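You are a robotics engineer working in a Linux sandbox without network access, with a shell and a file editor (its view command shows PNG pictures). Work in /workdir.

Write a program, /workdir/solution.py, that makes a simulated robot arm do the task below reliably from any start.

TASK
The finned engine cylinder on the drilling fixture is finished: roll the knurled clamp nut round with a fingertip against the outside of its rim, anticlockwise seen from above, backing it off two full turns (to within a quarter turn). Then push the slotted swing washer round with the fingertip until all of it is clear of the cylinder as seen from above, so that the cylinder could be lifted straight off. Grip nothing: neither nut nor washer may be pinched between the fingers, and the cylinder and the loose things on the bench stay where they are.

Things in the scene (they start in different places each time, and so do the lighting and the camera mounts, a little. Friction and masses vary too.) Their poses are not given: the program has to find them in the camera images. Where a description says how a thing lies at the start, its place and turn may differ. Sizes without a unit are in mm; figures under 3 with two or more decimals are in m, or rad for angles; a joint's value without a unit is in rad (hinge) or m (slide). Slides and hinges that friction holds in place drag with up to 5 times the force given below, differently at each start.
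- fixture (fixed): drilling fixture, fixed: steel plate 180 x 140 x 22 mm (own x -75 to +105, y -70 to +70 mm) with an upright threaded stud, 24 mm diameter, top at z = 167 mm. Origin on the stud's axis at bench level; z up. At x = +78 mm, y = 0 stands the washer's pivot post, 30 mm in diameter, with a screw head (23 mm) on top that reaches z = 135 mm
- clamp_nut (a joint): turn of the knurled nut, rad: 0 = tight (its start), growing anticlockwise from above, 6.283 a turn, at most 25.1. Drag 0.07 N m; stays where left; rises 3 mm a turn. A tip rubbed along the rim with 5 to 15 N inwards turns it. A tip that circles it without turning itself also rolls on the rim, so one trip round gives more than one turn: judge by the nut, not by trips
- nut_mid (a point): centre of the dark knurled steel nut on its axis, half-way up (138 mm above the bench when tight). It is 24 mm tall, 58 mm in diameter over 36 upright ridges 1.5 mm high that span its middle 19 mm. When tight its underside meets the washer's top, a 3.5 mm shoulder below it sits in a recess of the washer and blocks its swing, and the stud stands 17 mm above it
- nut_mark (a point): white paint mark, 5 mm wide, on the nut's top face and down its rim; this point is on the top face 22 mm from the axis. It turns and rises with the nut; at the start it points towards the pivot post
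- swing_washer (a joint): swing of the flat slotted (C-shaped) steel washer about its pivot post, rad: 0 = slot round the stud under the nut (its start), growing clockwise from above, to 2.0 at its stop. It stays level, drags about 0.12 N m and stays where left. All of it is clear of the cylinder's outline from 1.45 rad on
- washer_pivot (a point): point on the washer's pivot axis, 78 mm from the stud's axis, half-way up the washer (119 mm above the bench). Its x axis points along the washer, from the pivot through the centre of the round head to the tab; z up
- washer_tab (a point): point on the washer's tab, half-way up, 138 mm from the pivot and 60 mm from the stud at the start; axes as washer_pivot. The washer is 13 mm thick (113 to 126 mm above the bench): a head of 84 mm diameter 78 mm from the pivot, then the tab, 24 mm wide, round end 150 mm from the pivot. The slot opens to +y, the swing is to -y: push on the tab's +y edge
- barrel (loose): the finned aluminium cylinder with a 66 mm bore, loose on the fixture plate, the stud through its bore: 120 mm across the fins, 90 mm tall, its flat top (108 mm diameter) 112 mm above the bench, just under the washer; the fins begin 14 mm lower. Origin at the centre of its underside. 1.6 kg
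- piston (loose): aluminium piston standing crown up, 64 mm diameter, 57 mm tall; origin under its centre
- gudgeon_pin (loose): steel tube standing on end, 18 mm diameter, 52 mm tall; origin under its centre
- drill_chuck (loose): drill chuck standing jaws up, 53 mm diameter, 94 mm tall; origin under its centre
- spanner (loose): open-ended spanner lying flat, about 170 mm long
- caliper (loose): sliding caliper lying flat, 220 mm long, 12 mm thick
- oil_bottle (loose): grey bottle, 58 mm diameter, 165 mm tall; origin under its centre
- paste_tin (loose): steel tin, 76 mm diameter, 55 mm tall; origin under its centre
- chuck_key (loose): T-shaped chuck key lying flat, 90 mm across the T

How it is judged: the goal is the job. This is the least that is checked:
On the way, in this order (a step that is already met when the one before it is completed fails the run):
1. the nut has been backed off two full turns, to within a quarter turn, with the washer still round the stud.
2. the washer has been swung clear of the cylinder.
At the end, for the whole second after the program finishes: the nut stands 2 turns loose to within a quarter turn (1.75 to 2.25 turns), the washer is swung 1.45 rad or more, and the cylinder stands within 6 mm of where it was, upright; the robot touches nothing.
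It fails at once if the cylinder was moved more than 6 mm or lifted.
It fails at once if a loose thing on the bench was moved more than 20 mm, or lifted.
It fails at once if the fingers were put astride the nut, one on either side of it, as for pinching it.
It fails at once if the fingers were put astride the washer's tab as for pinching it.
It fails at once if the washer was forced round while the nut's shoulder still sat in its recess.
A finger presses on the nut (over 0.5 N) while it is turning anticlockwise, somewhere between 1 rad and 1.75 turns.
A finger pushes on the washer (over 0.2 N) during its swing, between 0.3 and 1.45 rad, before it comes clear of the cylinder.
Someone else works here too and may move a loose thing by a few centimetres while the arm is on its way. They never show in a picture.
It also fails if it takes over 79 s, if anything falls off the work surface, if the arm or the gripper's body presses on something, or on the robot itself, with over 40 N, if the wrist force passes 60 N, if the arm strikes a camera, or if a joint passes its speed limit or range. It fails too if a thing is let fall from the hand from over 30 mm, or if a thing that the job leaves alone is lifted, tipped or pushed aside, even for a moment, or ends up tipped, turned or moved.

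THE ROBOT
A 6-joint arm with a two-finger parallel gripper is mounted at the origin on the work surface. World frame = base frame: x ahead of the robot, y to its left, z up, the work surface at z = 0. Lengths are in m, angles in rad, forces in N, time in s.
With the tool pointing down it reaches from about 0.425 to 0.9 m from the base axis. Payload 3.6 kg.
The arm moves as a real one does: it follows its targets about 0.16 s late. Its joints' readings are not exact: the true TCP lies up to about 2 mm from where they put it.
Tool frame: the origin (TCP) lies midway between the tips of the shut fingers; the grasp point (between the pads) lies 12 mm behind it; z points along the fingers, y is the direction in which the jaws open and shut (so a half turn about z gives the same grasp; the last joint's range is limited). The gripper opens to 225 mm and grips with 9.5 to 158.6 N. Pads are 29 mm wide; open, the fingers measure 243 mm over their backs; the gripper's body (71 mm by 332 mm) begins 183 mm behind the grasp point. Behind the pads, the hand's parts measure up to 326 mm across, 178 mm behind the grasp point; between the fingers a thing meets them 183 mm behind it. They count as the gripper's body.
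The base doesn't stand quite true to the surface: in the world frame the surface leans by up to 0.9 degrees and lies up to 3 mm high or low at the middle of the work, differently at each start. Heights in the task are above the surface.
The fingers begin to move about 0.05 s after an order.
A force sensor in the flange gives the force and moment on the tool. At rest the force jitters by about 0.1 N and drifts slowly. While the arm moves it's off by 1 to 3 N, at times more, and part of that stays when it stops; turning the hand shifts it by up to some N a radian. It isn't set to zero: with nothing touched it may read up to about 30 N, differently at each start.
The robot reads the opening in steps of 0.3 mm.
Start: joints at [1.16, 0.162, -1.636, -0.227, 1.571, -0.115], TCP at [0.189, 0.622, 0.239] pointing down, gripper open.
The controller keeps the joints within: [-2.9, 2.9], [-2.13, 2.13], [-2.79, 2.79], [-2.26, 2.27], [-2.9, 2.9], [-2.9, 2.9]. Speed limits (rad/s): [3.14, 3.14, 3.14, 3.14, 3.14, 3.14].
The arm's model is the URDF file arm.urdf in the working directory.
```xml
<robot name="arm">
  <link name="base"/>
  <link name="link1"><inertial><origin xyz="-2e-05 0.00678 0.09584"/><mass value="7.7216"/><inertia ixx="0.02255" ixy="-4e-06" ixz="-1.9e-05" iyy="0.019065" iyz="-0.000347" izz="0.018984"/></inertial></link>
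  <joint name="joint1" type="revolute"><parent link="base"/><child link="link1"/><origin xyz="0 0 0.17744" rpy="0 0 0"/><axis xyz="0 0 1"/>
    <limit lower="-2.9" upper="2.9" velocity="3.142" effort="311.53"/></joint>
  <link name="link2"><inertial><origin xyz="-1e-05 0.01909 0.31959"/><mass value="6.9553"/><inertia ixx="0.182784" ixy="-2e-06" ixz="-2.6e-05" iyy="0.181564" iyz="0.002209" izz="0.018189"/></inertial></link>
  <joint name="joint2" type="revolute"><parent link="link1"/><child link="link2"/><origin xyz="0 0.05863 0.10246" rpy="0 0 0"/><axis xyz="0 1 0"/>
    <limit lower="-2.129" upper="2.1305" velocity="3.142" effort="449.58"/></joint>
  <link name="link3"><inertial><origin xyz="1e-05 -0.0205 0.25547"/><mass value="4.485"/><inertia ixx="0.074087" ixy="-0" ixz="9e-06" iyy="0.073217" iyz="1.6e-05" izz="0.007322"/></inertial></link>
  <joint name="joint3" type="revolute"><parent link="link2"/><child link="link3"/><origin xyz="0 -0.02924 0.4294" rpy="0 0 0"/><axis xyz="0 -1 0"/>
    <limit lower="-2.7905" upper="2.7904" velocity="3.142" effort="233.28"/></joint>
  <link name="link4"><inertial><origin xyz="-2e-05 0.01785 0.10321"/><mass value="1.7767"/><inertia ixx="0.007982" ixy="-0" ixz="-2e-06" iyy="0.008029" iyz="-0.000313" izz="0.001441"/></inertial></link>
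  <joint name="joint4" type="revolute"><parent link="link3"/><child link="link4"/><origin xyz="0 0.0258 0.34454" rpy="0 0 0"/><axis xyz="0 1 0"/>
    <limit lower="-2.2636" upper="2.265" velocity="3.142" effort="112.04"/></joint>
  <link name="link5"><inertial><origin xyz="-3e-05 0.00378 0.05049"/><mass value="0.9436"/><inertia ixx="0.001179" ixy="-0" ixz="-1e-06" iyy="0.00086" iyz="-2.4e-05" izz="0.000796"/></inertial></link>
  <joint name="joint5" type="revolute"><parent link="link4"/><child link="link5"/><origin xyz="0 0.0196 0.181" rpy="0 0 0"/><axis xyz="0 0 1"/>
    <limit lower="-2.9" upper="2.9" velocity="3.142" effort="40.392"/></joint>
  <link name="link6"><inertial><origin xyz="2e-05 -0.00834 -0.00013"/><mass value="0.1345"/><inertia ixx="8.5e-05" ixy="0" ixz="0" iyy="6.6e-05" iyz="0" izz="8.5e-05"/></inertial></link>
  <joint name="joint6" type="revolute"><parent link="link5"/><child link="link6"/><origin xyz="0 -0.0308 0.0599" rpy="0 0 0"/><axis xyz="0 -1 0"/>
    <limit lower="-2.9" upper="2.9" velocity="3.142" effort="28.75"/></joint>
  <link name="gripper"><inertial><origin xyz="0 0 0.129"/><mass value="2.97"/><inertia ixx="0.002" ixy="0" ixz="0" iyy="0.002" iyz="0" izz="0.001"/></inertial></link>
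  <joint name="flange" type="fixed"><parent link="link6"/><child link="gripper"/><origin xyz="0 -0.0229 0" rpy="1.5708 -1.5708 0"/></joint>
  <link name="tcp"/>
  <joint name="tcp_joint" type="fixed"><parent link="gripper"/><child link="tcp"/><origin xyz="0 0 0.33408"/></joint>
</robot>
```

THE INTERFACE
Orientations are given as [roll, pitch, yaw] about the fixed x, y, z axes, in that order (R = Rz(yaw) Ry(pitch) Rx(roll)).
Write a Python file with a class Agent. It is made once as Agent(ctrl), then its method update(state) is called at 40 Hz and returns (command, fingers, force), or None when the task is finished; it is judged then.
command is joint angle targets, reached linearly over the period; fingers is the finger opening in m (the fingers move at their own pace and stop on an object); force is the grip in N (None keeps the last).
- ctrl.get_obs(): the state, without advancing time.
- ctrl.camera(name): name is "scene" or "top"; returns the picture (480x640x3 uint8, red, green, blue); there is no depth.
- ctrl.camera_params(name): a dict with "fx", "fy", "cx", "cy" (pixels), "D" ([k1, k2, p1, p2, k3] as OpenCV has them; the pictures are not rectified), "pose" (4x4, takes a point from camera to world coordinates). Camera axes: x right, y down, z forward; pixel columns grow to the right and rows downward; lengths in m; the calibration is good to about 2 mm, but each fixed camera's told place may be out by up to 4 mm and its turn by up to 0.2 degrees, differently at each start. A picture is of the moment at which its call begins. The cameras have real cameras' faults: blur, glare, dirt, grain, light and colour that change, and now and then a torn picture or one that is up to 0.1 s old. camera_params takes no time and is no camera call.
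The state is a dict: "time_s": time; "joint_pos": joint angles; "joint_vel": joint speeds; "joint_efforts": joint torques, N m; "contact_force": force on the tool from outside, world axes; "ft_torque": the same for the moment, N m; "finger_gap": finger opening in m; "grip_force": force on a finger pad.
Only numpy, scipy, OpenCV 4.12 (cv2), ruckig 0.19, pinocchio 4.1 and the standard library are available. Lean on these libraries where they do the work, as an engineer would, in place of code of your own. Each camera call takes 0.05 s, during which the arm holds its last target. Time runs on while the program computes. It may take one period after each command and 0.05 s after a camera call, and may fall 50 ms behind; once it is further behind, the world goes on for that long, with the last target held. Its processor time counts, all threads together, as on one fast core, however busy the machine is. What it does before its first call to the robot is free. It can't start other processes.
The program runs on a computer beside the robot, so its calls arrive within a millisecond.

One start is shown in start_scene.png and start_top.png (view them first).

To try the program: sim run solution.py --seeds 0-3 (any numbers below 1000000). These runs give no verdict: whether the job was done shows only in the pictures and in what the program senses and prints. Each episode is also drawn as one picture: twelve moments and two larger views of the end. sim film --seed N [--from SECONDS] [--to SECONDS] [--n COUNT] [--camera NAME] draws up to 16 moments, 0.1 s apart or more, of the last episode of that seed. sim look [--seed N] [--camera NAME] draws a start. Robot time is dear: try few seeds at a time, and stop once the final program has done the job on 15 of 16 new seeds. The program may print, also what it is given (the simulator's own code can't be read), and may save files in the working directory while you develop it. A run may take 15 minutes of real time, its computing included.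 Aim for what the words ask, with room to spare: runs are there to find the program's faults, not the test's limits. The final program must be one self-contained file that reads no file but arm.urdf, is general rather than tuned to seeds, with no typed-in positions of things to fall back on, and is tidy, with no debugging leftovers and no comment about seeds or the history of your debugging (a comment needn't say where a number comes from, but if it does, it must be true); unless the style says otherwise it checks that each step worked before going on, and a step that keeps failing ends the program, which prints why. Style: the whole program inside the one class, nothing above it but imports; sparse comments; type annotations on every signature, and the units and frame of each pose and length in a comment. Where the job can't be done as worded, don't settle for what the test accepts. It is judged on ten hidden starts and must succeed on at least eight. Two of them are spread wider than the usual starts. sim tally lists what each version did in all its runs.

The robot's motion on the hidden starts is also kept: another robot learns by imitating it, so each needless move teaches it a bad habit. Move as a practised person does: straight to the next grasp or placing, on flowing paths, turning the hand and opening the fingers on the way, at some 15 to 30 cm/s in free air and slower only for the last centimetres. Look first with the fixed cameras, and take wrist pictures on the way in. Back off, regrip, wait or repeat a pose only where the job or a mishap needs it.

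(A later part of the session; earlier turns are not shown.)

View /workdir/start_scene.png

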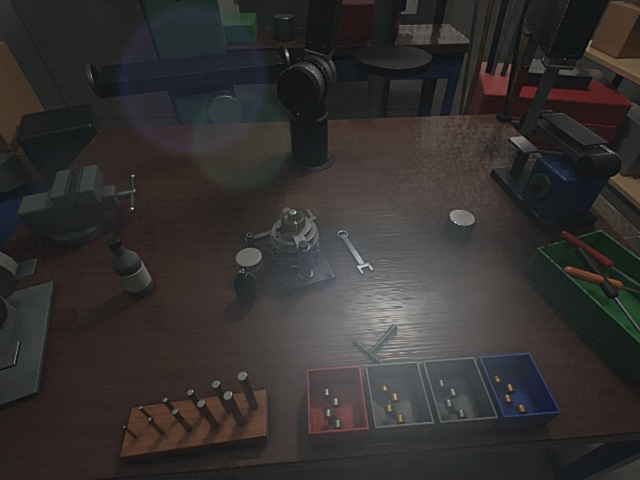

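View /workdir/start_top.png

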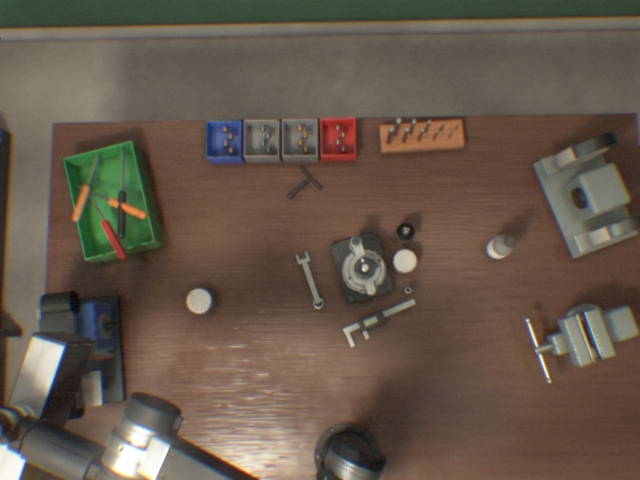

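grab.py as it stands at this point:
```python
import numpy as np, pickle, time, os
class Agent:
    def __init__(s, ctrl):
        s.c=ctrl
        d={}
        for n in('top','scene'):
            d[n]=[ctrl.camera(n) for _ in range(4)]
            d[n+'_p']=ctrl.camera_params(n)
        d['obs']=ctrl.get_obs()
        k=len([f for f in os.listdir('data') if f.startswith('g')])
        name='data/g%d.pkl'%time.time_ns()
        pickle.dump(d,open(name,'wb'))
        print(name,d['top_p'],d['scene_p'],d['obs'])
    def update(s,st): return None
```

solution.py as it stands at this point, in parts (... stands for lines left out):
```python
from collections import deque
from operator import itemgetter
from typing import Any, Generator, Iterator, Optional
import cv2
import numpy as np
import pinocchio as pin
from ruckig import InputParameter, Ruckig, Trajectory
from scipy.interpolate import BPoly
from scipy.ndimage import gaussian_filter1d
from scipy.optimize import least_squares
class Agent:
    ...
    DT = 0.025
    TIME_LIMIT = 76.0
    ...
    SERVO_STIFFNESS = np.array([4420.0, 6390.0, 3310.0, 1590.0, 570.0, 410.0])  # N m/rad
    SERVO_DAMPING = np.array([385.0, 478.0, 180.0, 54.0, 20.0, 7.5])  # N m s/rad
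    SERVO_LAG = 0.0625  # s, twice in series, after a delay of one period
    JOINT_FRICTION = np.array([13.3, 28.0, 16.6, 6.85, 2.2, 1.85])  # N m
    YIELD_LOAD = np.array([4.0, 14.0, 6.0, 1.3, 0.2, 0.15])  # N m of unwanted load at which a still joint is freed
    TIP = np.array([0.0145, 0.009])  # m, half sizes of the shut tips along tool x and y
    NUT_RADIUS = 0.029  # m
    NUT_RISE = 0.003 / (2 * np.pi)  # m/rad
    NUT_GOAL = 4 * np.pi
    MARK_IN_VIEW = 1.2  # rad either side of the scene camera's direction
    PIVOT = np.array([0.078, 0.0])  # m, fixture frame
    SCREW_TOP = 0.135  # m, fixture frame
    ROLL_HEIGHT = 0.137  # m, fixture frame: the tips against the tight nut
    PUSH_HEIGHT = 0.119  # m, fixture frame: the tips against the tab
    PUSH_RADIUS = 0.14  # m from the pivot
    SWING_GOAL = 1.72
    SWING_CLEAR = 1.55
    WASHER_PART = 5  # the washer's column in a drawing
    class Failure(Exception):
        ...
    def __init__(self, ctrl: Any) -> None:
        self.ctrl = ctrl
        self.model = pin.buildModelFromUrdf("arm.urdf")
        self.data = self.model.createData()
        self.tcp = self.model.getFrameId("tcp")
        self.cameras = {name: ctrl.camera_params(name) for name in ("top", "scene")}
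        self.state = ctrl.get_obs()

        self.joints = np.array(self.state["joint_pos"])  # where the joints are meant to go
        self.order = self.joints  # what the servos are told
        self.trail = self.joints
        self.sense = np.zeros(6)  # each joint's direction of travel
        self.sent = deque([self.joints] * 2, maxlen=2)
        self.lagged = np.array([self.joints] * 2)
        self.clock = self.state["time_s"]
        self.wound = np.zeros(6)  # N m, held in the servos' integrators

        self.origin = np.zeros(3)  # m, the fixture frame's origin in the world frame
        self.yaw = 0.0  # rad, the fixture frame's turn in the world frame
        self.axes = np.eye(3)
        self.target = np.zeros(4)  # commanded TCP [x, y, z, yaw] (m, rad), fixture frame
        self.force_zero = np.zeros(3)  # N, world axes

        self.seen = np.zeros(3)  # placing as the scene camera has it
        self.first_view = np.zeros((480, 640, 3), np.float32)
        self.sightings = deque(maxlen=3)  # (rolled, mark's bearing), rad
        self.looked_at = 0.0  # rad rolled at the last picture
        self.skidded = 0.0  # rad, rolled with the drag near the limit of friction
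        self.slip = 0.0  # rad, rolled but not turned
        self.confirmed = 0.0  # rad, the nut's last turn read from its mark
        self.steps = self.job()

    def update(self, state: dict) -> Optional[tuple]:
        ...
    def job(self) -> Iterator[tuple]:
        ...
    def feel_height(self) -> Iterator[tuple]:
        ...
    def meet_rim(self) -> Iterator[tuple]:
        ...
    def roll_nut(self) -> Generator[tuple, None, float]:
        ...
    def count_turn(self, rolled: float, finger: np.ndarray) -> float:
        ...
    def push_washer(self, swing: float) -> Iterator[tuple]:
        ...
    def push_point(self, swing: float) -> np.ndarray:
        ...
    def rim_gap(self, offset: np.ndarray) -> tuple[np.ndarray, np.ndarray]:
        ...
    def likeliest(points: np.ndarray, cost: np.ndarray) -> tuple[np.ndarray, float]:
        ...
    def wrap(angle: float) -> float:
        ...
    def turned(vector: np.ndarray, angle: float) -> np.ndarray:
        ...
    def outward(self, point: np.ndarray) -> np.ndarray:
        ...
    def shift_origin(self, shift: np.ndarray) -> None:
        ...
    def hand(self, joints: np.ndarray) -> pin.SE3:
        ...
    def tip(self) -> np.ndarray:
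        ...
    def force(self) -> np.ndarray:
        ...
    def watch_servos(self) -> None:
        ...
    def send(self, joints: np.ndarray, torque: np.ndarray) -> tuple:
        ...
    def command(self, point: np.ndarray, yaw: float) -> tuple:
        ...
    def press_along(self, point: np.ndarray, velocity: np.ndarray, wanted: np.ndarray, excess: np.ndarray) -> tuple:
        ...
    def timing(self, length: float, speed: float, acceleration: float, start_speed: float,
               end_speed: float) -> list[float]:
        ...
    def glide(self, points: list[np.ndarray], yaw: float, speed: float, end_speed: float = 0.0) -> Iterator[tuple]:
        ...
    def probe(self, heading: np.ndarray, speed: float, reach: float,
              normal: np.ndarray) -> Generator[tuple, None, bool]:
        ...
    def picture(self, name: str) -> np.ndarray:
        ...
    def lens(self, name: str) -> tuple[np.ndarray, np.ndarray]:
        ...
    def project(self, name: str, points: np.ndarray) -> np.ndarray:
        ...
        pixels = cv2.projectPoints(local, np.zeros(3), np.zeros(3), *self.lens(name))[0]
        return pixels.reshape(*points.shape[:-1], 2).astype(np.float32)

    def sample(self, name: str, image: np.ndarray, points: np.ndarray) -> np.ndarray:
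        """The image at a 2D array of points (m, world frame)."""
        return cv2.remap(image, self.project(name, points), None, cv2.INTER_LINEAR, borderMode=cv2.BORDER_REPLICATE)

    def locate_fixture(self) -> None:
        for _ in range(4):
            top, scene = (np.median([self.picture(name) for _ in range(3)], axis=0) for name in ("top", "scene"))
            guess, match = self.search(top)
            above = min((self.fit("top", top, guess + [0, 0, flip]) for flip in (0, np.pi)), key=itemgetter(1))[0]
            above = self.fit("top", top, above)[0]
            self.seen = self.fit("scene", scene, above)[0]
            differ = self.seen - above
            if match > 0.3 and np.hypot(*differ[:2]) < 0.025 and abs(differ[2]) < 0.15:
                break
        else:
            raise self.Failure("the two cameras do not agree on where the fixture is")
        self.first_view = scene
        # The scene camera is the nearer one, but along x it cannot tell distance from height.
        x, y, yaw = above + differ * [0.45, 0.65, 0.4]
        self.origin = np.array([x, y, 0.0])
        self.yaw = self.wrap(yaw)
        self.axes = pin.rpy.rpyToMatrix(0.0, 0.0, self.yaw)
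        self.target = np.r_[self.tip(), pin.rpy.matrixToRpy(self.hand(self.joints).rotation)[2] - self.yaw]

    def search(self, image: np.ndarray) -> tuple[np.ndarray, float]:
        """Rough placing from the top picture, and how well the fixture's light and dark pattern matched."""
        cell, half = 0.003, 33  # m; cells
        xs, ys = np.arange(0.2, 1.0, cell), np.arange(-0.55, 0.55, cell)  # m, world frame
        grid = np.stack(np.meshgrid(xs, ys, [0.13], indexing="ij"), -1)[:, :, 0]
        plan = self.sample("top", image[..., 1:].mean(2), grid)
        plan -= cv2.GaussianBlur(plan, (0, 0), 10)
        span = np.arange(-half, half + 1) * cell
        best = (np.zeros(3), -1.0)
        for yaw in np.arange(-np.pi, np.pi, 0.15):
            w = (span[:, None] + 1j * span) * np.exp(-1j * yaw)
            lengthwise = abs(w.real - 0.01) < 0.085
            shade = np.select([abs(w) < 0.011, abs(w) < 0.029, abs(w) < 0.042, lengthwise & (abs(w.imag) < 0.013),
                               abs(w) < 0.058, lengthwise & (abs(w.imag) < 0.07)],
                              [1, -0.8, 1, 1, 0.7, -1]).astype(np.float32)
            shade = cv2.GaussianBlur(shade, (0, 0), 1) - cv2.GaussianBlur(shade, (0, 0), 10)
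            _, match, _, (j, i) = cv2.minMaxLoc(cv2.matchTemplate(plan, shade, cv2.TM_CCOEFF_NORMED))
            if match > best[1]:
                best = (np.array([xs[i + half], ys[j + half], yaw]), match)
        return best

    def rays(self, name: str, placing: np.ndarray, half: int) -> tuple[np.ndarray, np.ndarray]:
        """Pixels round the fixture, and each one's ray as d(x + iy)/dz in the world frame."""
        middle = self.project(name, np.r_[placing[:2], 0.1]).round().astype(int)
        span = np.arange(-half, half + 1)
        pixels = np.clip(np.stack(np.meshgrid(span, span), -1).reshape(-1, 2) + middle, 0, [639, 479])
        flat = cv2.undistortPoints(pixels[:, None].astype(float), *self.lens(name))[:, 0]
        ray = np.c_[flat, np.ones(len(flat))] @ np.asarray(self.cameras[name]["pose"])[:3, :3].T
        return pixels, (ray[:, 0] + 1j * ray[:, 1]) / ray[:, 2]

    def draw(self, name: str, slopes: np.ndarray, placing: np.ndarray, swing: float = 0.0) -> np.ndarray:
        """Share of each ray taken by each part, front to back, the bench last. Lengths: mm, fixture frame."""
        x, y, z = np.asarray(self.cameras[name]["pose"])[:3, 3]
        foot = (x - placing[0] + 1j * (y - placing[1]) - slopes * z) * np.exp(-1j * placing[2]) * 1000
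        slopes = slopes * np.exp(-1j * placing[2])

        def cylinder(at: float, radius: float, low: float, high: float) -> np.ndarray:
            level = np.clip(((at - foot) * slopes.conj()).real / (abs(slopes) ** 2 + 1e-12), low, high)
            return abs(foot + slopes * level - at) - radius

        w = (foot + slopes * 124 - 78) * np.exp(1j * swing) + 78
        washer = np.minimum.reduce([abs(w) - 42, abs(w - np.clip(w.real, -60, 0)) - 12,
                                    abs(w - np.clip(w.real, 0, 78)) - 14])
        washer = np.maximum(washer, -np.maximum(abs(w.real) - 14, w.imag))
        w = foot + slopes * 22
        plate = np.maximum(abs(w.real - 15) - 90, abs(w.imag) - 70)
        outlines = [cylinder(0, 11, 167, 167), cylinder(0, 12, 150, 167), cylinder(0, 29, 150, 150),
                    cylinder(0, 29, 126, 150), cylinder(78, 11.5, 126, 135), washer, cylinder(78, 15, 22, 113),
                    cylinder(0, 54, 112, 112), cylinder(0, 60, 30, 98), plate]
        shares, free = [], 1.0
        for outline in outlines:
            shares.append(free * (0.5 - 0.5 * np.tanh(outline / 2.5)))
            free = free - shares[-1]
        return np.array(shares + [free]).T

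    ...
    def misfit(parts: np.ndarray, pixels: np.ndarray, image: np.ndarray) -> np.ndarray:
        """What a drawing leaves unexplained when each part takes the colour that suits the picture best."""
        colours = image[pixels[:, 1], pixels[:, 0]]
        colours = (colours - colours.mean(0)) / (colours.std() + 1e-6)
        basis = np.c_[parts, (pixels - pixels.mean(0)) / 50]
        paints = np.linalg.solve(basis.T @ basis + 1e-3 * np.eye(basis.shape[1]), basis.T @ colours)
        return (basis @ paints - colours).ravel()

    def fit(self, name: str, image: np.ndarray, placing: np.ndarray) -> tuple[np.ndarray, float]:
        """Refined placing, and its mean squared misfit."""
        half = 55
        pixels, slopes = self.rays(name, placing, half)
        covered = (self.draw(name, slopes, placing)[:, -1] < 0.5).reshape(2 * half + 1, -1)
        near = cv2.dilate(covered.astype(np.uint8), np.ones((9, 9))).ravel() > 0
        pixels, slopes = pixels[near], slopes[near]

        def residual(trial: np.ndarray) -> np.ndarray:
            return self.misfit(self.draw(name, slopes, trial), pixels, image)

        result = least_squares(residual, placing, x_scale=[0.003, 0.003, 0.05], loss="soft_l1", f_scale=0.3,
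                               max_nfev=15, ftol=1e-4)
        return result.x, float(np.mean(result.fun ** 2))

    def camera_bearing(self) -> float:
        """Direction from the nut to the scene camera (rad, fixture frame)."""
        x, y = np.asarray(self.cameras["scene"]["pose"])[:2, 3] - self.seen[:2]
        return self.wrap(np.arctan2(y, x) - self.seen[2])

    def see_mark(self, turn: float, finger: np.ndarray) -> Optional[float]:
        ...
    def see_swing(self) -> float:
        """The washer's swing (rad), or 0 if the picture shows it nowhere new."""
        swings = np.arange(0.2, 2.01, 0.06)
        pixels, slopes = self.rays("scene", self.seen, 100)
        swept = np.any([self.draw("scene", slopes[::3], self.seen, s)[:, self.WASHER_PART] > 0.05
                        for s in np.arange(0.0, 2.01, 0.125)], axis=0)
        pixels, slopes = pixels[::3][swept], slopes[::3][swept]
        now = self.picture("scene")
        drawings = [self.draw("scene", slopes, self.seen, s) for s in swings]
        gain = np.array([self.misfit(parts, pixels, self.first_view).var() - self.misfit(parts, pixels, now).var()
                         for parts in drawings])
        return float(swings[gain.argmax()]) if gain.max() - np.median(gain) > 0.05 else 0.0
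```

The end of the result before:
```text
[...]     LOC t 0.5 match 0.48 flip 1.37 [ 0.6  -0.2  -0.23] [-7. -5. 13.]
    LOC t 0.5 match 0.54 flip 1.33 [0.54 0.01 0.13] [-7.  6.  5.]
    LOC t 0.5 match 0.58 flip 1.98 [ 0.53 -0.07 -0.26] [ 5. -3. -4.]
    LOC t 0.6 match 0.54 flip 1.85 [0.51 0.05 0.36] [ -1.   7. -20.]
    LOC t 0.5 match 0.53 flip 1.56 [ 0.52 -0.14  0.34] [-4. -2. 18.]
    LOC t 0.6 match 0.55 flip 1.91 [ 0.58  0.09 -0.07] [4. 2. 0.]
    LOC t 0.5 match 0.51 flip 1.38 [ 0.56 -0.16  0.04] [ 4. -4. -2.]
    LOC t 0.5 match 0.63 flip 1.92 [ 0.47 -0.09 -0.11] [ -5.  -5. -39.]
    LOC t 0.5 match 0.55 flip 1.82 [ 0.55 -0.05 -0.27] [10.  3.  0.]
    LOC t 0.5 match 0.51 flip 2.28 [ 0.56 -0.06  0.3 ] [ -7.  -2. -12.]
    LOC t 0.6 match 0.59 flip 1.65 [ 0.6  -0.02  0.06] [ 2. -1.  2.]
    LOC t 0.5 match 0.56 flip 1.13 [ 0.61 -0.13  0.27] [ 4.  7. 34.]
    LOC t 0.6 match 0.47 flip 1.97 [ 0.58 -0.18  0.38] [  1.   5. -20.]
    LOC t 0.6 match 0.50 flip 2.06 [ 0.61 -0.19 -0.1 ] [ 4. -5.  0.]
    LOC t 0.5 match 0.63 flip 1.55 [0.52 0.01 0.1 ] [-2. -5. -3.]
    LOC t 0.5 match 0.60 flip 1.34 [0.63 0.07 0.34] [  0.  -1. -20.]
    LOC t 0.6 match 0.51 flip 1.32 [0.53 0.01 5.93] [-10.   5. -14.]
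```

```bash
cd /workdir; for s in 105 115 134 104; do sim run grab.py --seeds $s >/dev/null; done; cat > l2.py <<'E'
import pickle,glob,sys,cv2,numpy as np,solution
np.set_printoptions(suppress=True,precision=3,linewidth=220)
class C:
    def camera_params(s,n):return d[n+'_p']
    def get_obs(s):return d['obs']
V=[]
for f in sorted(glob.glob('data/g*'))[-4:]:
    d=pickle.load(open(f,'rb'));a=solution.Agent(C());top,sc=[np.median(d[n][:3],0).astype('float32') for n in('top','scene')]
    g,m=a.search(top);print(g,m)
    for fl in(0,np.pi):
        p,c=a.fit('top',top,g+[0,0,fl]);p2,c2=a.fit('top',top,p);q,cs=a.fit('scene',sc,p2);print('  ',p,round(c,3),p2,round(c2,3),q,round(cs,3))
    r=[]
    for n,im in(('top',top),('scene',sc)):
        u,v=a.project(n,np.r_[g[:2],.1]).astype(int);r.append(im[v-60:v+60,u-60:u+60,::-1])
    V.append(np.vstack(r))
cv2.imwrite('y.png',cv2.resize(np.hstack(V).astype('uint8'),None,fx=3.4,fy=3.4,interpolation=cv2.INTER_CUBIC))
E
python3 l2.py
```

View /workdir/y.png

```text
[0.557 0.104 0.008] 0.49181780219078064
   [ 0.558  0.107 -0.   ] 0.168 [ 0.558  0.107 -0.   ] 0.167 [0.543 0.098 0.323] 0.627
   [0.557 0.106 3.151] 0.212 [0.557 0.106 3.151] 0.209 [0.559 0.099 3.129] 0.668
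[ 0.518 -0.052 -2.842] 0.5706979632377625
   [ 0.519 -0.053 -2.884] 0.234 [ 0.519 -0.053 -2.885] 0.232 [ 0.52  -0.057 -2.802] 0.511
   [ 0.519 -0.053  0.258] 0.23 [ 0.519 -0.053  0.258] 0.231 [ 0.52  -0.057  0.247] 0.415
[ 0.605 -0.136  0.308] 0.562634289264679
   [ 0.606 -0.136  0.238] 0.241 [ 0.606 -0.136  0.238] 0.242 [ 0.61  -0.129  0.272] 0.518
   [ 0.606 -0.136  3.391] 0.271 [ 0.606 -0.136  3.39 ] 0.272 [ 0.609 -0.129  3.556] 0.547
[ 0.638  0.011 -0.292] 0.49332839250564575
   [ 0.638  0.011 -0.293] 0.224 [ 0.638  0.011 -0.293] 0.225 [ 0.649  0.012 -0.298] 0.54
   [0.638 0.01  2.846] 0.265 [0.638 0.01  2.847] 0.267 [0.65  0.012 2.817] 0.579
```

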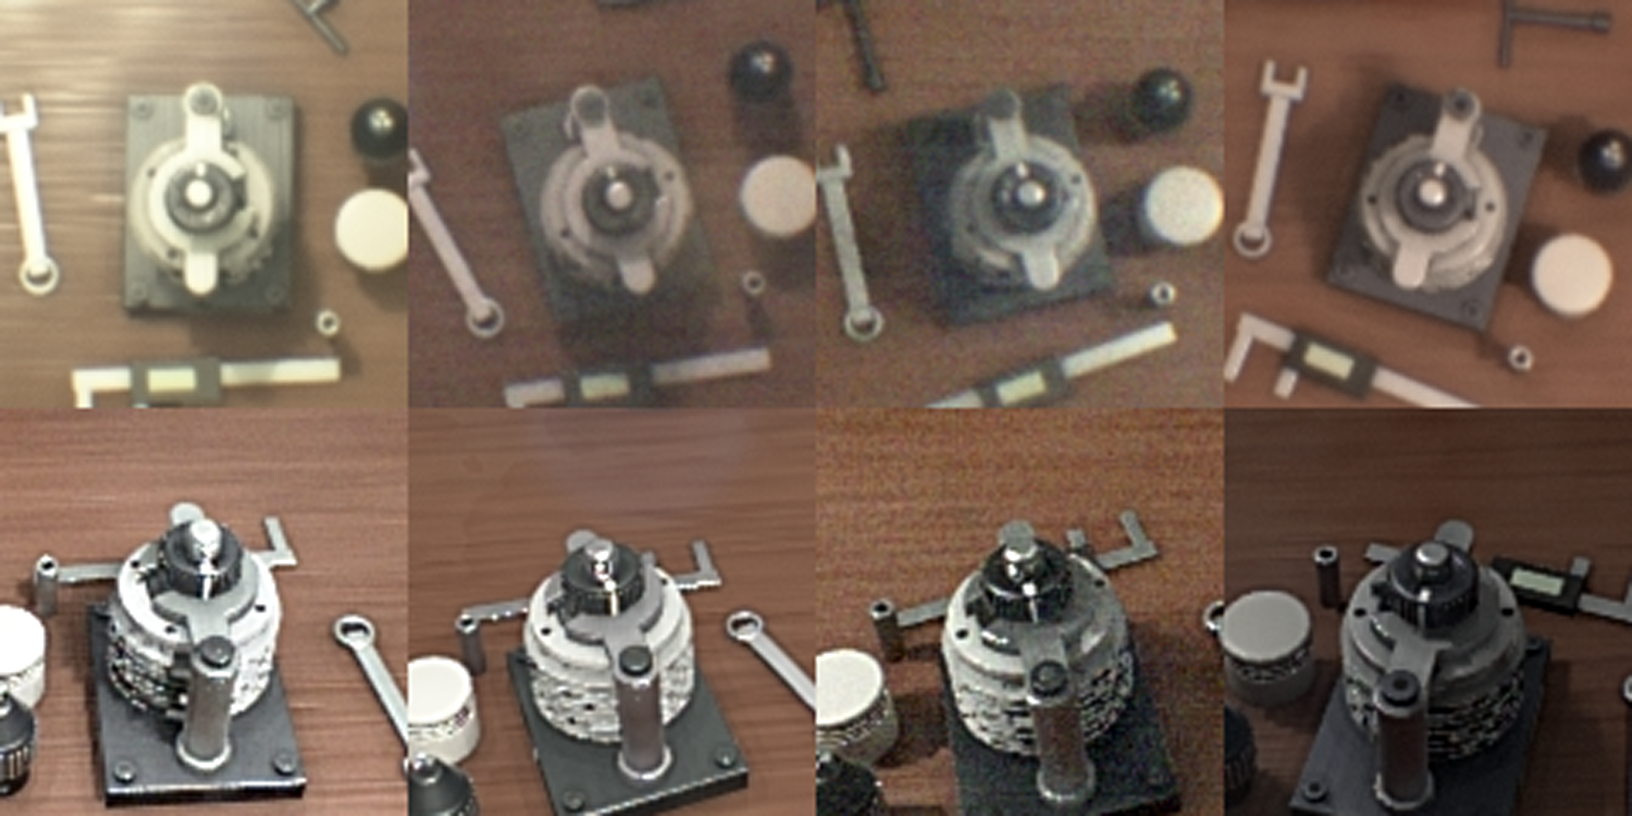

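```bash
cd /workdir; sim run grab.py --seeds 140-179 >/dev/null; cat > l3.py <<'E'
import pickle,glob,sys,cv2,numpy as np,solution
from multiprocessing import Pool
from scipy.optimize import least_squares
np.set_printoptions(suppress=True,precision=3,linewidth=220)
class C:
    def __init__(s,d):s.d=d
    def camera_params(s,n):return s.d[n+'_p']
    def get_obs(s):return s.d['obs']
def feat(im,mode):
    if mode==0:return im
    im=cv2.GaussianBlur(im,(0,0),.8);t=im.mean(2);ch=(im[...,0]-im[...,1:].mean(2))/(t+20)
    return np.dstack([np.sqrt(t),ch])
def f(a):
    fn,mode,w=a;d=pickle.load(open(fn,'rb'))
    class A(solution.Agent):
        @staticmethod
        def misfit(parts,pixels,image):
            if mode==0:return solution.Agent.misfit(parts,pixels,image)
            c=image[pixels[:,1],pixels[:,0]];c=(c-c.mean(0))/c.std(0)*[1,w];B=np.c_[parts,(pixels-pixels.mean(0))/50]
            return (B@np.linalg.solve(B.T@B+1e-3*np.eye(B.shape[1]),B.T@c)-c).ravel()
    a=A(C(d));top,sc=[np.median(d[n][:3],0).astype('float32') for n in('top','scene')];g,m=a.search(top);top,sc=feat(top,mode),feat(sc,mode);R=[]
    for fl in(0,np.pi):
        p,c=a.fit('top',top,g+[0,0,fl]);p,c=a.fit('top',top,p);q,cs=a.fit('scene',sc,p);R.append((p,c,q,cs))
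    if np.cos(R[0][0][2])<0:R=R[::-1]
    return np.r_[R[1][1]/R[0][1],R[1][3]/R[0][3],(R[0][2]-R[0][0])*1e3,m]
F=sorted(glob.glob('data/g*'));P=Pool(4)
for mode,w in((0,1),(1,.5),(1,1),(1,1.5)):
    R=np.array(P.map(f,[(x,mode,w) for x in F]));print(mode,w,len(R),'flip top',np.sort(R[:,0])[:3],'scene',np.sort(R[:,1])[:3],'both',np.sort(R[:,0]*R[:,1])[:3],'\n   mean',R[:,2:5].mean(0),'sd',R[:,2:5].std(0),'max',abs(R[:,2:5]).max(0),R[:,5].min())
E
OMP_NUM_THREADS=1 python3 l3.py
```

```text
0 1 56 flip top [1.005 1.022 1.119] scene [0.96  0.968 1.019] both [0.98  1.083 1.185] 
   mean [ 1.297 -0.329 23.133] sd [ 6.261  3.57  85.677] max [ 20.731   8.493 486.827] 0.4485582411289215
1 0.5 56 flip top [0.873 1.055 1.136] scene [1.04  1.056 1.069] both [1.114 1.258 1.35 ] 
   mean [ 2.078 -0.131  4.335] sd [ 6.205  3.577 60.931] max [ 19.654   8.561 400.251] 0.4485582411289215
1 1 56 flip top [0.941 1.131 1.189] scene [1.121 1.135 1.138] both [1.318 1.579 1.593] 
   mean [ 2.827  0.078 -0.775] sd [ 5.461  3.922 33.808] max [ 15.912  12.605 211.525] 0.4485582411289215
1 1.5 56 flip top [0.976 1.14  1.196] scene [1.091 1.157 1.169] both [1.396 1.685 1.782] 
   mean [3.109 0.096 3.291] sd [ 5.44   3.979 17.973] max [ 16.213  13.172 113.198] 0.4485582411289215
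```

```bash
cd /workdir; python3 - <<'E'
s=open('solution.py').read()
s=s.replace('''        w = foot + slopes * 22
        plate = np.maximum(abs(w.real - 15) - 90, abs(w.imag) - 70)
''','''        w = foot + slopes * np.array([[22], [0]])
        plate = np.maximum(abs(w.real - 15) - 90, abs(w.imag) - 70)
''').replace("cylinder(0, 60, 30, 98), plate]","cylinder(0, 60, 30, 98), *plate]")
open('solution.py','w').write(s)
s=open('l3.py').read()
s=s.replace("((0,1),(1,.5),(1,1),(1,1.5))","((1,1),(1,1.5),(1,2.5))").replace("R[:,5].min())","R[:,5].min());print(np.c_[np.arange(len(R)),R][(R[:,0]<1.2)|(abs(R[:,4])>40)|(np.hypot(R[:,2],R[:,3])>12)])")
open('l3.py','w').write(s)
E
OMP_NUM_THREADS=1 python3 l3.py
```

```text
1 1 56 flip top [0.958 1.157 1.373] scene [1.086 1.17  1.197] both [1.387 1.693 1.729] 
   mean [ 2.295  0.079 -0.907] sd [ 5.601  3.956 41.3  ] max [ 15.811  12.634 266.398] 0.4485582411289215
[[  12.       1.926    1.268  -11.743   -8.262  -10.191    0.492]
 [  24.       1.373    1.766   -5.17     0.837 -266.398    0.449]
 [  25.       1.447    1.17    14.274    2.954    0.9      0.531]
 [  28.       1.157    1.199   15.811   -4.301   21.037    0.526]
 [  32.       0.958    1.805   -8.836   12.634  140.962    0.552]]
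1 1.5 56 flip top [0.997 1.124 1.154] scene [1.185 1.233 1.239] both [1.441 1.506 1.811] 
   mean [2.352 0.095 3.761] sd [ 5.602  4.006 19.056] max [ 16.031  13.241 127.936] 0.4485582411289215
[[ 12.      1.124   1.34  -11.699  -8.169 -11.063   0.492]
 [ 25.      1.483   1.27   14.577   2.401   0.162   0.531]
 [ 28.      1.154   1.249  16.031  -4.365  20.551   0.526]
 [ 32.      0.997   2.032  -8.764  13.241 127.936   0.552]]
1 2.5 56 flip top [1.01  1.033 1.071] scene [1.186 1.266 1.314] both [1.527 1.561 1.585] 
   mean [2.275 0.164 0.343] sd [ 6.014  4.254 12.66 ] max [16.497 16.469 60.854] 0.4485582411289215
[[ 12.      1.136   1.395 -11.62   -8.085 -12.112   0.492]
 [ 14.      1.097   1.422   4.463   5.717  -3.025   0.563]
 [ 25.      1.01    1.926  14.819   1.887   1.661   0.531]
 [ 28.      1.151   1.326  16.389  -4.472  20.211   0.526]
 [ 32.      1.033   2.365 -16.497  16.469 -60.854   0.552]
 [ 33.      1.071   1.937  -0.066   0.682  -2.872   0.527]
 [ 35.      1.19    1.466   4.963  -0.446  10.58    0.583]
 [ 36.      1.149   1.618   8.029   0.761 -15.031   0.588]]
```

```bash
cd /workdir; cat > l4.py <<'E'
exec(open('l3.py').read().split('F=sorted')[0])
F=sorted(glob.glob('data/g*'));V=[]
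for i in(32,24,28,25):
    d=pickle.load(open(F[i],'rb'));a=solution.Agent(C(d));top,sc=[np.median(d[n][:3],0).astype('float32') for n in('top','scene')];g,m=a.search(top);print(g,a.fit('top',top,g));r=[]
    for n,im in(('top',top),('scene',sc)):
        u,v=a.project(n,np.r_[g[:2],.1]).astype(int);r.append(im[v-60:v+60,u-60:u+60,::-1])
    V.append(np.vstack(r))
cv2.imwrite('y.png',cv2.resize(np.hstack(V).astype('uint8'),None,fx=3.4,fy=3.4,interpolation=cv2.INTER_CUBIC))
E
python3 l4.py
```

View /workdir/y.png

```text
[ 0.668  0.341 -1.042] (array([ 0.676,  0.345, -1.032]), 0.01973330381872039)
[ 0.509 -0.007 -2.392] (array([ 0.511, -0.009, -2.409]), 0.4852886418491582)
[ 0.479 -0.181 -3.142] (array([ 0.478, -0.181, -3.111]), 0.20540043910422373)
[ 0.485 -0.136 -2.992] (array([ 0.484, -0.138, -2.948]), 0.21687418507276732)
```

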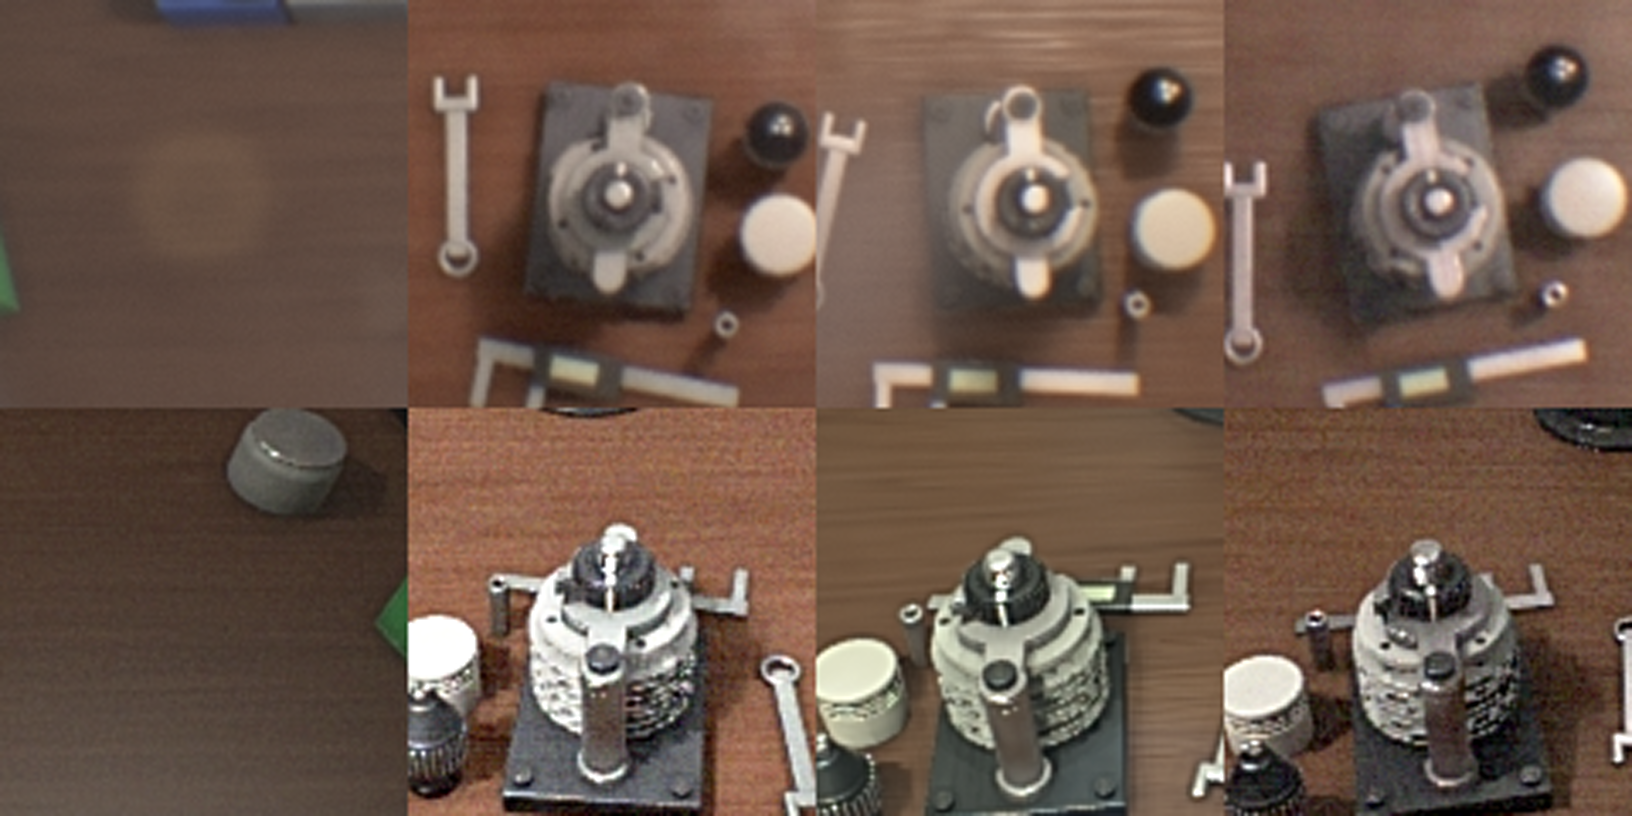

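```bash
cd /workdir; python3 - <<'E'
s=open('solution.py').read()
a=s.index('    def locate_fixture');b=s.index('        self.first_view = scene')
s=s[:a]+'''    @staticmethod
    def tones(image: np.ndarray) -> np.ndarray:
        """Brightness and redness; the second tells bare metal from the bench even in shadow."""
        image = cv2.GaussianBlur(image, (0, 0), 0.8)
        grey = image.mean(2)
        return np.dstack([np.sqrt(grey), (image[..., 0] - image[..., 1:].mean(2)) / (grey + 20)])

    def locate_fixture(self) -> None:
        for _ in range(4):
            top, scene = (self.tones(np.median([self.picture(name) for _ in range(3)], axis=0))
                          for name in ("top", "scene"))
            place, match = self.search(top[..., 0])
            yaws = np.arange(-np.pi, np.pi, 0.2)
            cost = self.scan("top", top, place, yaws) * self.scan("scene", scene, place, yaws)
            above = self.fit("top", top, self.fit("top", top, np.r_[place, yaws[cost.argmin()]]))
            self.seen = self.fit("scene", scene, above)
            differ = self.seen - above
            if match > 0.25 and np.hypot(*differ[:2]) < 0.028 and abs(differ[2]) < 0.15:
                break
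        else:
            raise self.Failure("the two cameras do not agree on where the fixture is")
'''+s[b:]
a=s.index('    def search(');b=s.index('    def rays(')
s=s[:a]+'''    def search(self, grey: np.ndarray) -> tuple[np.ndarray, float]:
        """Rough [x, y] of the stud (m, world frame) in the top picture, and how well its pattern matched."""
        cell, half = 0.003, 33  # m; cells
        xs, ys = np.arange(0.2, 1.0, cell), np.arange(-0.55, 0.55, cell)  # m, world frame
        plan = self.sample("top", grey, np.stack(np.meshgrid(xs, ys, [0.13], indexing="ij"), -1)[:, :, 0])
        plan -= cv2.GaussianBlur(plan, (0, 0), 10)
        span = np.arange(-half, half + 1) * cell
        match = -1.0
        for yaw in np.arange(0, np.pi, 0.2):
            w = (span[:, None] + 1j * span) * np.exp(-1j * yaw)  # m, fixture frame, as x + iy
            lengthwise = abs(w.real) < 0.085
            shade = np.select([abs(w) < 0.011, abs(w) < 0.029, abs(w) < 0.042, lengthwise & (abs(w.imag) < 0.013),
                               abs(w) < 0.058, lengthwise & (abs(w.imag) < 0.07)],
                              [1, -0.8, 1, 1, 0.7, -1]).astype(np.float32)
            shade = cv2.GaussianBlur(shade, (0, 0), 1) - cv2.GaussianBlur(shade, (0, 0), 10)
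            match = np.maximum(match, cv2.matchTemplate(plan, shade, cv2.TM_CCOEFF_NORMED))
        # Faint patterns, such as flare, count for less.
        energy = cv2.blur(plan ** 2, (2 * half + 1,) * 2)[half:-half, half:-half]
        _, best, _, (j, i) = cv2.minMaxLoc(match * np.sqrt(energy / (energy + 0.5 * energy.mean())))
        return np.array([xs[i + half], ys[j + half]]), best

'''+s[b:]
a=s.index('    @staticmethod\n    def misfit');b=s.index('    def camera_bearing')
s=s[:a]+'''    @staticmethod
    def misfit(parts: np.ndarray, pixels: np.ndarray, tones: np.ndarray) -> np.ndarray:
        """What a drawing leaves unexplained when each part takes the tones that suit the picture best."""
        values = tones[pixels[:, 1], pixels[:, 0]]
        values = (values - values.mean(0)) / (values.std(0) + 1e-6) * [0.85, 1.15]
        basis = np.c_[parts, (pixels - pixels.mean(0)) / 50]
        paints = np.linalg.solve(basis.T @ basis + 1e-3 * np.eye(basis.shape[1]), basis.T @ values)
        return (basis @ paints - values).ravel()

    def scan(self, name: str, tones: np.ndarray, place: np.ndarray, yaws: np.ndarray) -> np.ndarray:
        """Misfit of the fixture at place (m, world frame) for each of these yaws."""
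        pixels, slopes = (values[::5] for values in self.rays(name, place, 55))
        return np.array([self.misfit(self.draw(name, slopes, np.r_[place, yaw]), pixels, tones).var() for yaw in yaws])

    def fit(self, name: str, tones: np.ndarray, placing: np.ndarray) -> np.ndarray:
        """The placing near the given one whose drawing best explains the picture."""
        half = 55
        pixels, slopes = self.rays(name, placing, half)
        covered = (self.draw(name, slopes, placing)[:, -1] < 0.5).reshape(2 * half + 1, -1)
        near = cv2.dilate(covered.astype(np.uint8), np.ones((9, 9))).ravel() > 0
        pixels, slopes = pixels[near], slopes[near]

        def residual(trial: np.ndarray) -> np.ndarray:
            return self.misfit(self.draw(name, slopes, trial), pixels, tones)

        return least_squares(residual, placing, x_scale=[0.003, 0.003, 0.05], loss="soft_l1", f_scale=0.3,
                             max_nfev=20, ftol=1e-4).x

'''+s[b:]
s=s.replace('now = self.picture("scene")','now = self.tones(self.picture("scene"))').replace("np.zeros((480, 640, 3), np.float32)","np.zeros((480, 640, 2), np.float32)")
s=s.replace('''"""Pixels round the fixture, and each''','''"""Pixels round the fixture's placing, and each''')
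open('solution.py','w').write(s)
E
cat > l5.py <<'E'
import pickle,glob,sys,cv2,numpy as np,solution,time
from multiprocessing import Pool
np.set_printoptions(suppress=True,precision=3,linewidth=220)
class C:
    def __init__(s,d):s.d=d;s.i=0
    def camera_params(s,n):return s.d[n+'_p']
    def get_obs(s):return dict(joint_pos=np.array([1.16,.162,-1.636,-.227,1.571,-.115]),time_s=0)
    def camera(s,n):s.i+=1;return s.d[n][s.i%len(s.d[n])]
mm=cv2.minMaxLoc;sec=[0]
def ml(m):
    r=mm(m);m=m.copy();cv2.circle(m,r[3],15,0,-1);sec[0]=m.max();return r
cv2.minMaxLoc=ml
class A(solution.Agent):
    def search(s,i):
        r=super().search(i);s.mt=r[1];s.F=[];s.S=[];return r
    def fit(s,*a):
        r=super().fit(*a);s.F.append(r);return r
    def scan(s,*a):
        r=super().scan(*a);s.S.append(r);return r
def f(fn):
    d=pickle.load(open(fn,'rb'));tr=[np.nan]*3;sw=[]
    if 'cams' in d:
        e=dict(top_p=d['cams']['top'],scene_p=d['cams']['scene'])
        if 'top0' in d:e.update(top=[d['top0']],scene=[d['scene0']])
        else:e.update(top=[p[4] for p in d['pics'][:3]],scene=[p[4] for p in d['pics'][3:6]])
    else:e=d
    a=A(C(e));t=time.process_time();a.locate_fixture();t=time.process_time()-t;c=a.S[0]*a.S[1];i=c.argmin();k=abs((np.arange(32)-i+16)%32-16)>3
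    none=a.see_swing()
    if 'cams' in d and len(d['pics']) and (len(d['pics'][-1])==5 or d['pics'][-1][0]==99):
        e['scene']=[d['pics'][-1][-1]];print(fn[-9:],'top',((a.F[1]-d['origin'])[:2]*1e3).round(1),'scene',((a.seen-d['origin'])[:2]*1e3).round(1),'fused',((a.origin-d['origin'])*1e3).round(1),'swing',a.see_swing())
    return np.r_[a.mt,a.mt/sec[0],c[k].min()/c[i],(a.seen-a.F[1])*1e3,a.yaw,t,none]
R=np.array(Pool(4).map(f,sorted(glob.glob('data/[grs]*'))));print('match ratio yawratio dx dy dyaw yaw t none');print(len(R),R.min(0),R.mean(0),R.std(0),R.max(0),sep='\n');print(np.sort(R[:,2])[:6],np.sort(R[:,1])[:6])
E
OMP_NUM_THREADS=1 python3 l5.py
```

```text
68445.pkl top [4.2 4.1] scene [-5.4  0.7] fused [-0.1  1.9 -1.3] swing 1.7
81485.pkl top [-5.2 10.2] scene [2.2 1.8] fused [-1.9  4.8  0.5] swing 1.7
29207.pkl top [ 1.5 -1.4] scene [5.1 2.3] fused [3.2 1.  1.4] swing 1.7
22756.pkl top [-5.2 10.2] scene [2.2 1.7] fused [-1.9  4.7  0.5] swing 1.7
83395.pkl top [-0.6  2.8] scene [2.9 4.7] fused [ 0.9  4.1 -0.6] swing 1.7
93055.pkl top [-5.8 -0.3] scene [ 2.1 -2.1] fused [-2.3 -1.5  2.9] swing 1.7
35646.pkl top [6.9 2.9] scene [5.1 4.9] fused [6.1 4.2 2.1] swing 1.7
48512.pkl top [ 1.8 -1.2] scene [5.4 2.6] fused [3.4 1.3 1.4] swing 1.7
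66842.pkl top [-4.6 -0.3] scene [-7.7  0.7] fused [-6.   0.3 -2.3] swing 1.76
63302.pkl top [-0.7  3.5] scene [-0.8  1.8] fused [-0.8  2.4 -0.1] swing 1.7
36284.pkl top [ 0.1 -0.5] scene [ 6.7 -0.3] fused [ 3.1 -0.4  1.1] swing 1.7
59833.pkl top [-2.2 -1.4] scene [-1.3  1.2] fused [-1.8  0.3 -0.5] swing 1.76
65963.pkl top [4.8 3.6] scene [-0.5  3.3] fused [2.4 3.4 0.6] swing 1.76
18442.pkl top [0.9 0.5] scene [-4.8  4.2] fused [-1.7  2.9 -3. ] swing 1.76
match ratio yawratio dx dy dyaw yaw t none
72
[  0.404   1.194   1.068 -11.654  -9.026 -53.573  -0.385   0.236   0.   ]
[ 0.557  1.781  1.341  2.136 -0.087  0.541 -0.052  0.283  0.   ]
[ 0.051  0.201  0.1    5.422  3.656 11.219  0.233  0.016  0.   ]
[ 0.666  2.197  1.557 16.062  6.604 21.609  0.374  0.329  0.   ]
[1.068 1.087 1.19  1.204 1.207 1.226] [1.194 1.309 1.416 1.485 1.486 1.487]
```

```bash
cd /workdir; python3 - <<'E'
s=open('solution.py').read()
a=s.index('            above = self.fit("top", top, self.fit');b=s.index('            differ = self.seen - above')
s=s[:a]+'''            best = yaws[cost.argmin()]
            rival = yaws[np.where(np.cos(yaws - best) < 0.75, cost, np.inf).argmin()]
            fits = []
            for yaw in (best, rival):
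                above, top_misfit = self.fit("top", top, np.r_[place, yaw])
                seen, scene_misfit = self.fit("scene", scene, above)
                fits.append((top_misfit * scene_misfit, above, seen))
            _, above, self.seen = min(fits, key=itemgetter(0))
'''+s[b:]
s=s.replace('''placing: np.ndarray) -> np.ndarray:
        """The placing near the given one whose drawing best explains the picture."""''','''placing: np.ndarray) -> tuple[np.ndarray, float]:
        """The placing near the given one whose drawing best explains the picture, and its misfit."""''')
s=s.replace('''        return least_squares(residual, placing, x_scale=[0.003, 0.003, 0.05], loss="soft_l1", f_scale=0.3,
                             max_nfev=20, ftol=1e-4).x
''','''        result = least_squares(residual, placing, x_scale=[0.003, 0.003, 0.05], loss="soft_l1", f_scale=0.3,
                               max_nfev=20, ftol=1e-4)
        return result.x, float(result.fun.var())
''')
open('solution.py','w').write(s)
s=open('l5.py').read()
s=s.replace("none=a.see_swing()","none=a.see_swing();cc=[a.F[0][1]*a.F[1][1],a.F[2][1]*a.F[3][1]];j=np.argmin(cc);rat=max(cc)/min(cc);a.F=[0,a.F[2*j][0]]\n    if a.mt/sec[0]<1.4:print(fn,a.mt,sec,a.origin);cv2.imwrite('w%d.png'%(a.mt/sec[0]<1.25),e['top'][0][...,::-1])").replace("c[k].min()/c[i]","rat").replace("sec[0]=m.max();","sec[0]=m.max();sec[1:]=[(.2+.003*(33+mm(m)[3][1]),-.55+.003*(33+mm(m)[3][0]))];")
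open('l5.py','w').write(s)
E
OMP_NUM_THREADS=1 python3 l5.py | grep -v fused
```

View /workdir/w1.png

```text
data/g1799226641039182607.pkl 0.4036042392253876 [np.float32(0.30843407), (0.8600000000000001, 0.18499999999999994)] [ 0.509 -0.007  0.   ]
data/g1799226681714179553.pkl 0.42708292603492737 [np.float32(0.35756597), (0.512, 0.014000000000000012)] [0.564 0.081 0.   ]
match ratio yawratio dx dy dyaw yaw t none
72
[  0.404   1.194   1.436 -11.638  -9.086 -54.058  -0.384   0.301   0.   ]
[ 0.557  1.781  5.795  2.13  -0.092  0.496 -0.052  0.389  0.   ]
[ 0.051  0.201  2.705  5.427  3.661 11.248  0.233  0.047  0.   ]
[ 0.666  2.197 13.811 16.096  6.586 22.105  0.374  0.52   0.   ]
[1.436 1.846 1.955 2.84  2.852 2.932] [1.194 1.309 1.416 1.485 1.486 1.487]
```

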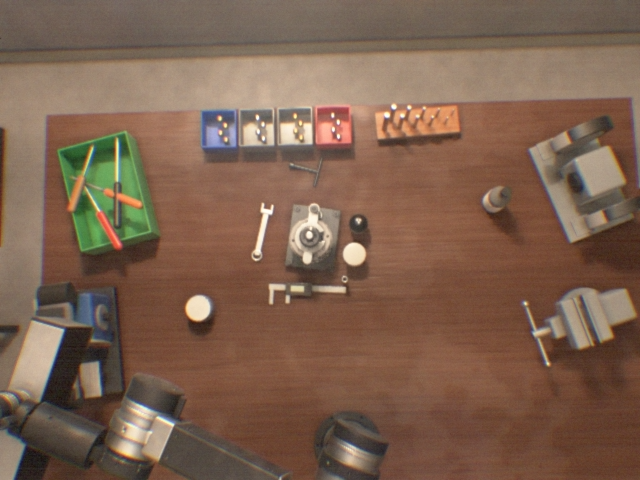

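```bash
cd /workdir; python3 - <<'E'
s=open('solution.py').read()
a=s.index('    def search(');b=s.index('    def rays(')
s=s[:a]+'''    def search(self, tones: np.ndarray) -> tuple[np.ndarray, float]:
        """Rough [x, y] of the stud (m, world frame) in the top picture, and how well its pattern matched."""
        cell, half = 0.003, 33  # m; cells
        xs, ys = np.arange(0.2, 1.0, cell), np.arange(-0.55, 0.55, cell)  # m, world frame
        plan = self.sample("top", tones, np.stack(np.meshgrid(xs, ys, [0.13], indexing="ij"), -1)[:, :, 0])
        plan -= cv2.GaussianBlur(plan, (0, 0), 10)
        span = np.arange(-half, half + 1) * cell
        match = -1.0
        for yaw in np.arange(0, np.pi, 0.2):
            w = (span[:, None] + 1j * span) * np.exp(-1j * yaw)  # m, fixture frame, as x + iy
            plate = (abs(w.real) < 0.085) & (abs(w.imag) < 0.068)
            shade = np.select([abs(w) < 0.011, abs(w) < 0.029, abs(w) < 0.042, plate & (abs(w.imag) < 0.013),
                               abs(w) < 0.058, plate], [1, -0.8, 1, 1, 0.6, -0.5])
            pattern = np.dstack([shade, ~plate]).astype(np.float32)
            pattern = cv2.GaussianBlur(pattern, (0, 0), 1) - cv2.GaussianBlur(pattern, (0, 0), 10)
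            match = np.maximum(match, sum(share * cv2.matchTemplate(plan[..., i], pattern[..., i], cv2.TM_CCOEFF_NORMED)
                                          for i, share in enumerate((0.7, 0.3))))
        # Faint patterns, such as flare, count for less.
        energy = cv2.blur(plan[..., 0] ** 2, (2 * half + 1,) * 2)[half:-half, half:-half]
        _, best, _, (j, i) = cv2.minMaxLoc(match * np.sqrt(energy / (energy + 0.5 * energy.mean())))
        return np.array([xs[i + half], ys[j + half]]), best

'''+s[b:]
s=s.replace("self.search(top[..., 0])","self.search(top)")
open('solution.py','w').write(s)
E
OMP_NUM_THREADS=1 python3 l5.py | grep -v fused;  awk 'length>120' solution.py
```

```text
match ratio yawratio dx dy dyaw yaw t none
72
[  0.444   1.722   1.463 -11.638  -9.094 -48.15   -0.384   0.328   0.   ]
[ 0.601  2.394  5.581  2.088 -0.115  0.595 -0.052  0.428  0.   ]
[ 0.057  0.337  2.803  5.407  3.661 10.903  0.233  0.05   0.   ]
[ 0.726  3.026 14.975 15.919  6.525 21.925  0.374  0.563  0.   ]
[1.463 1.846 1.989 2.136 2.235 2.431] [1.722 1.724 1.752 1.757 1.826 1.863]
```

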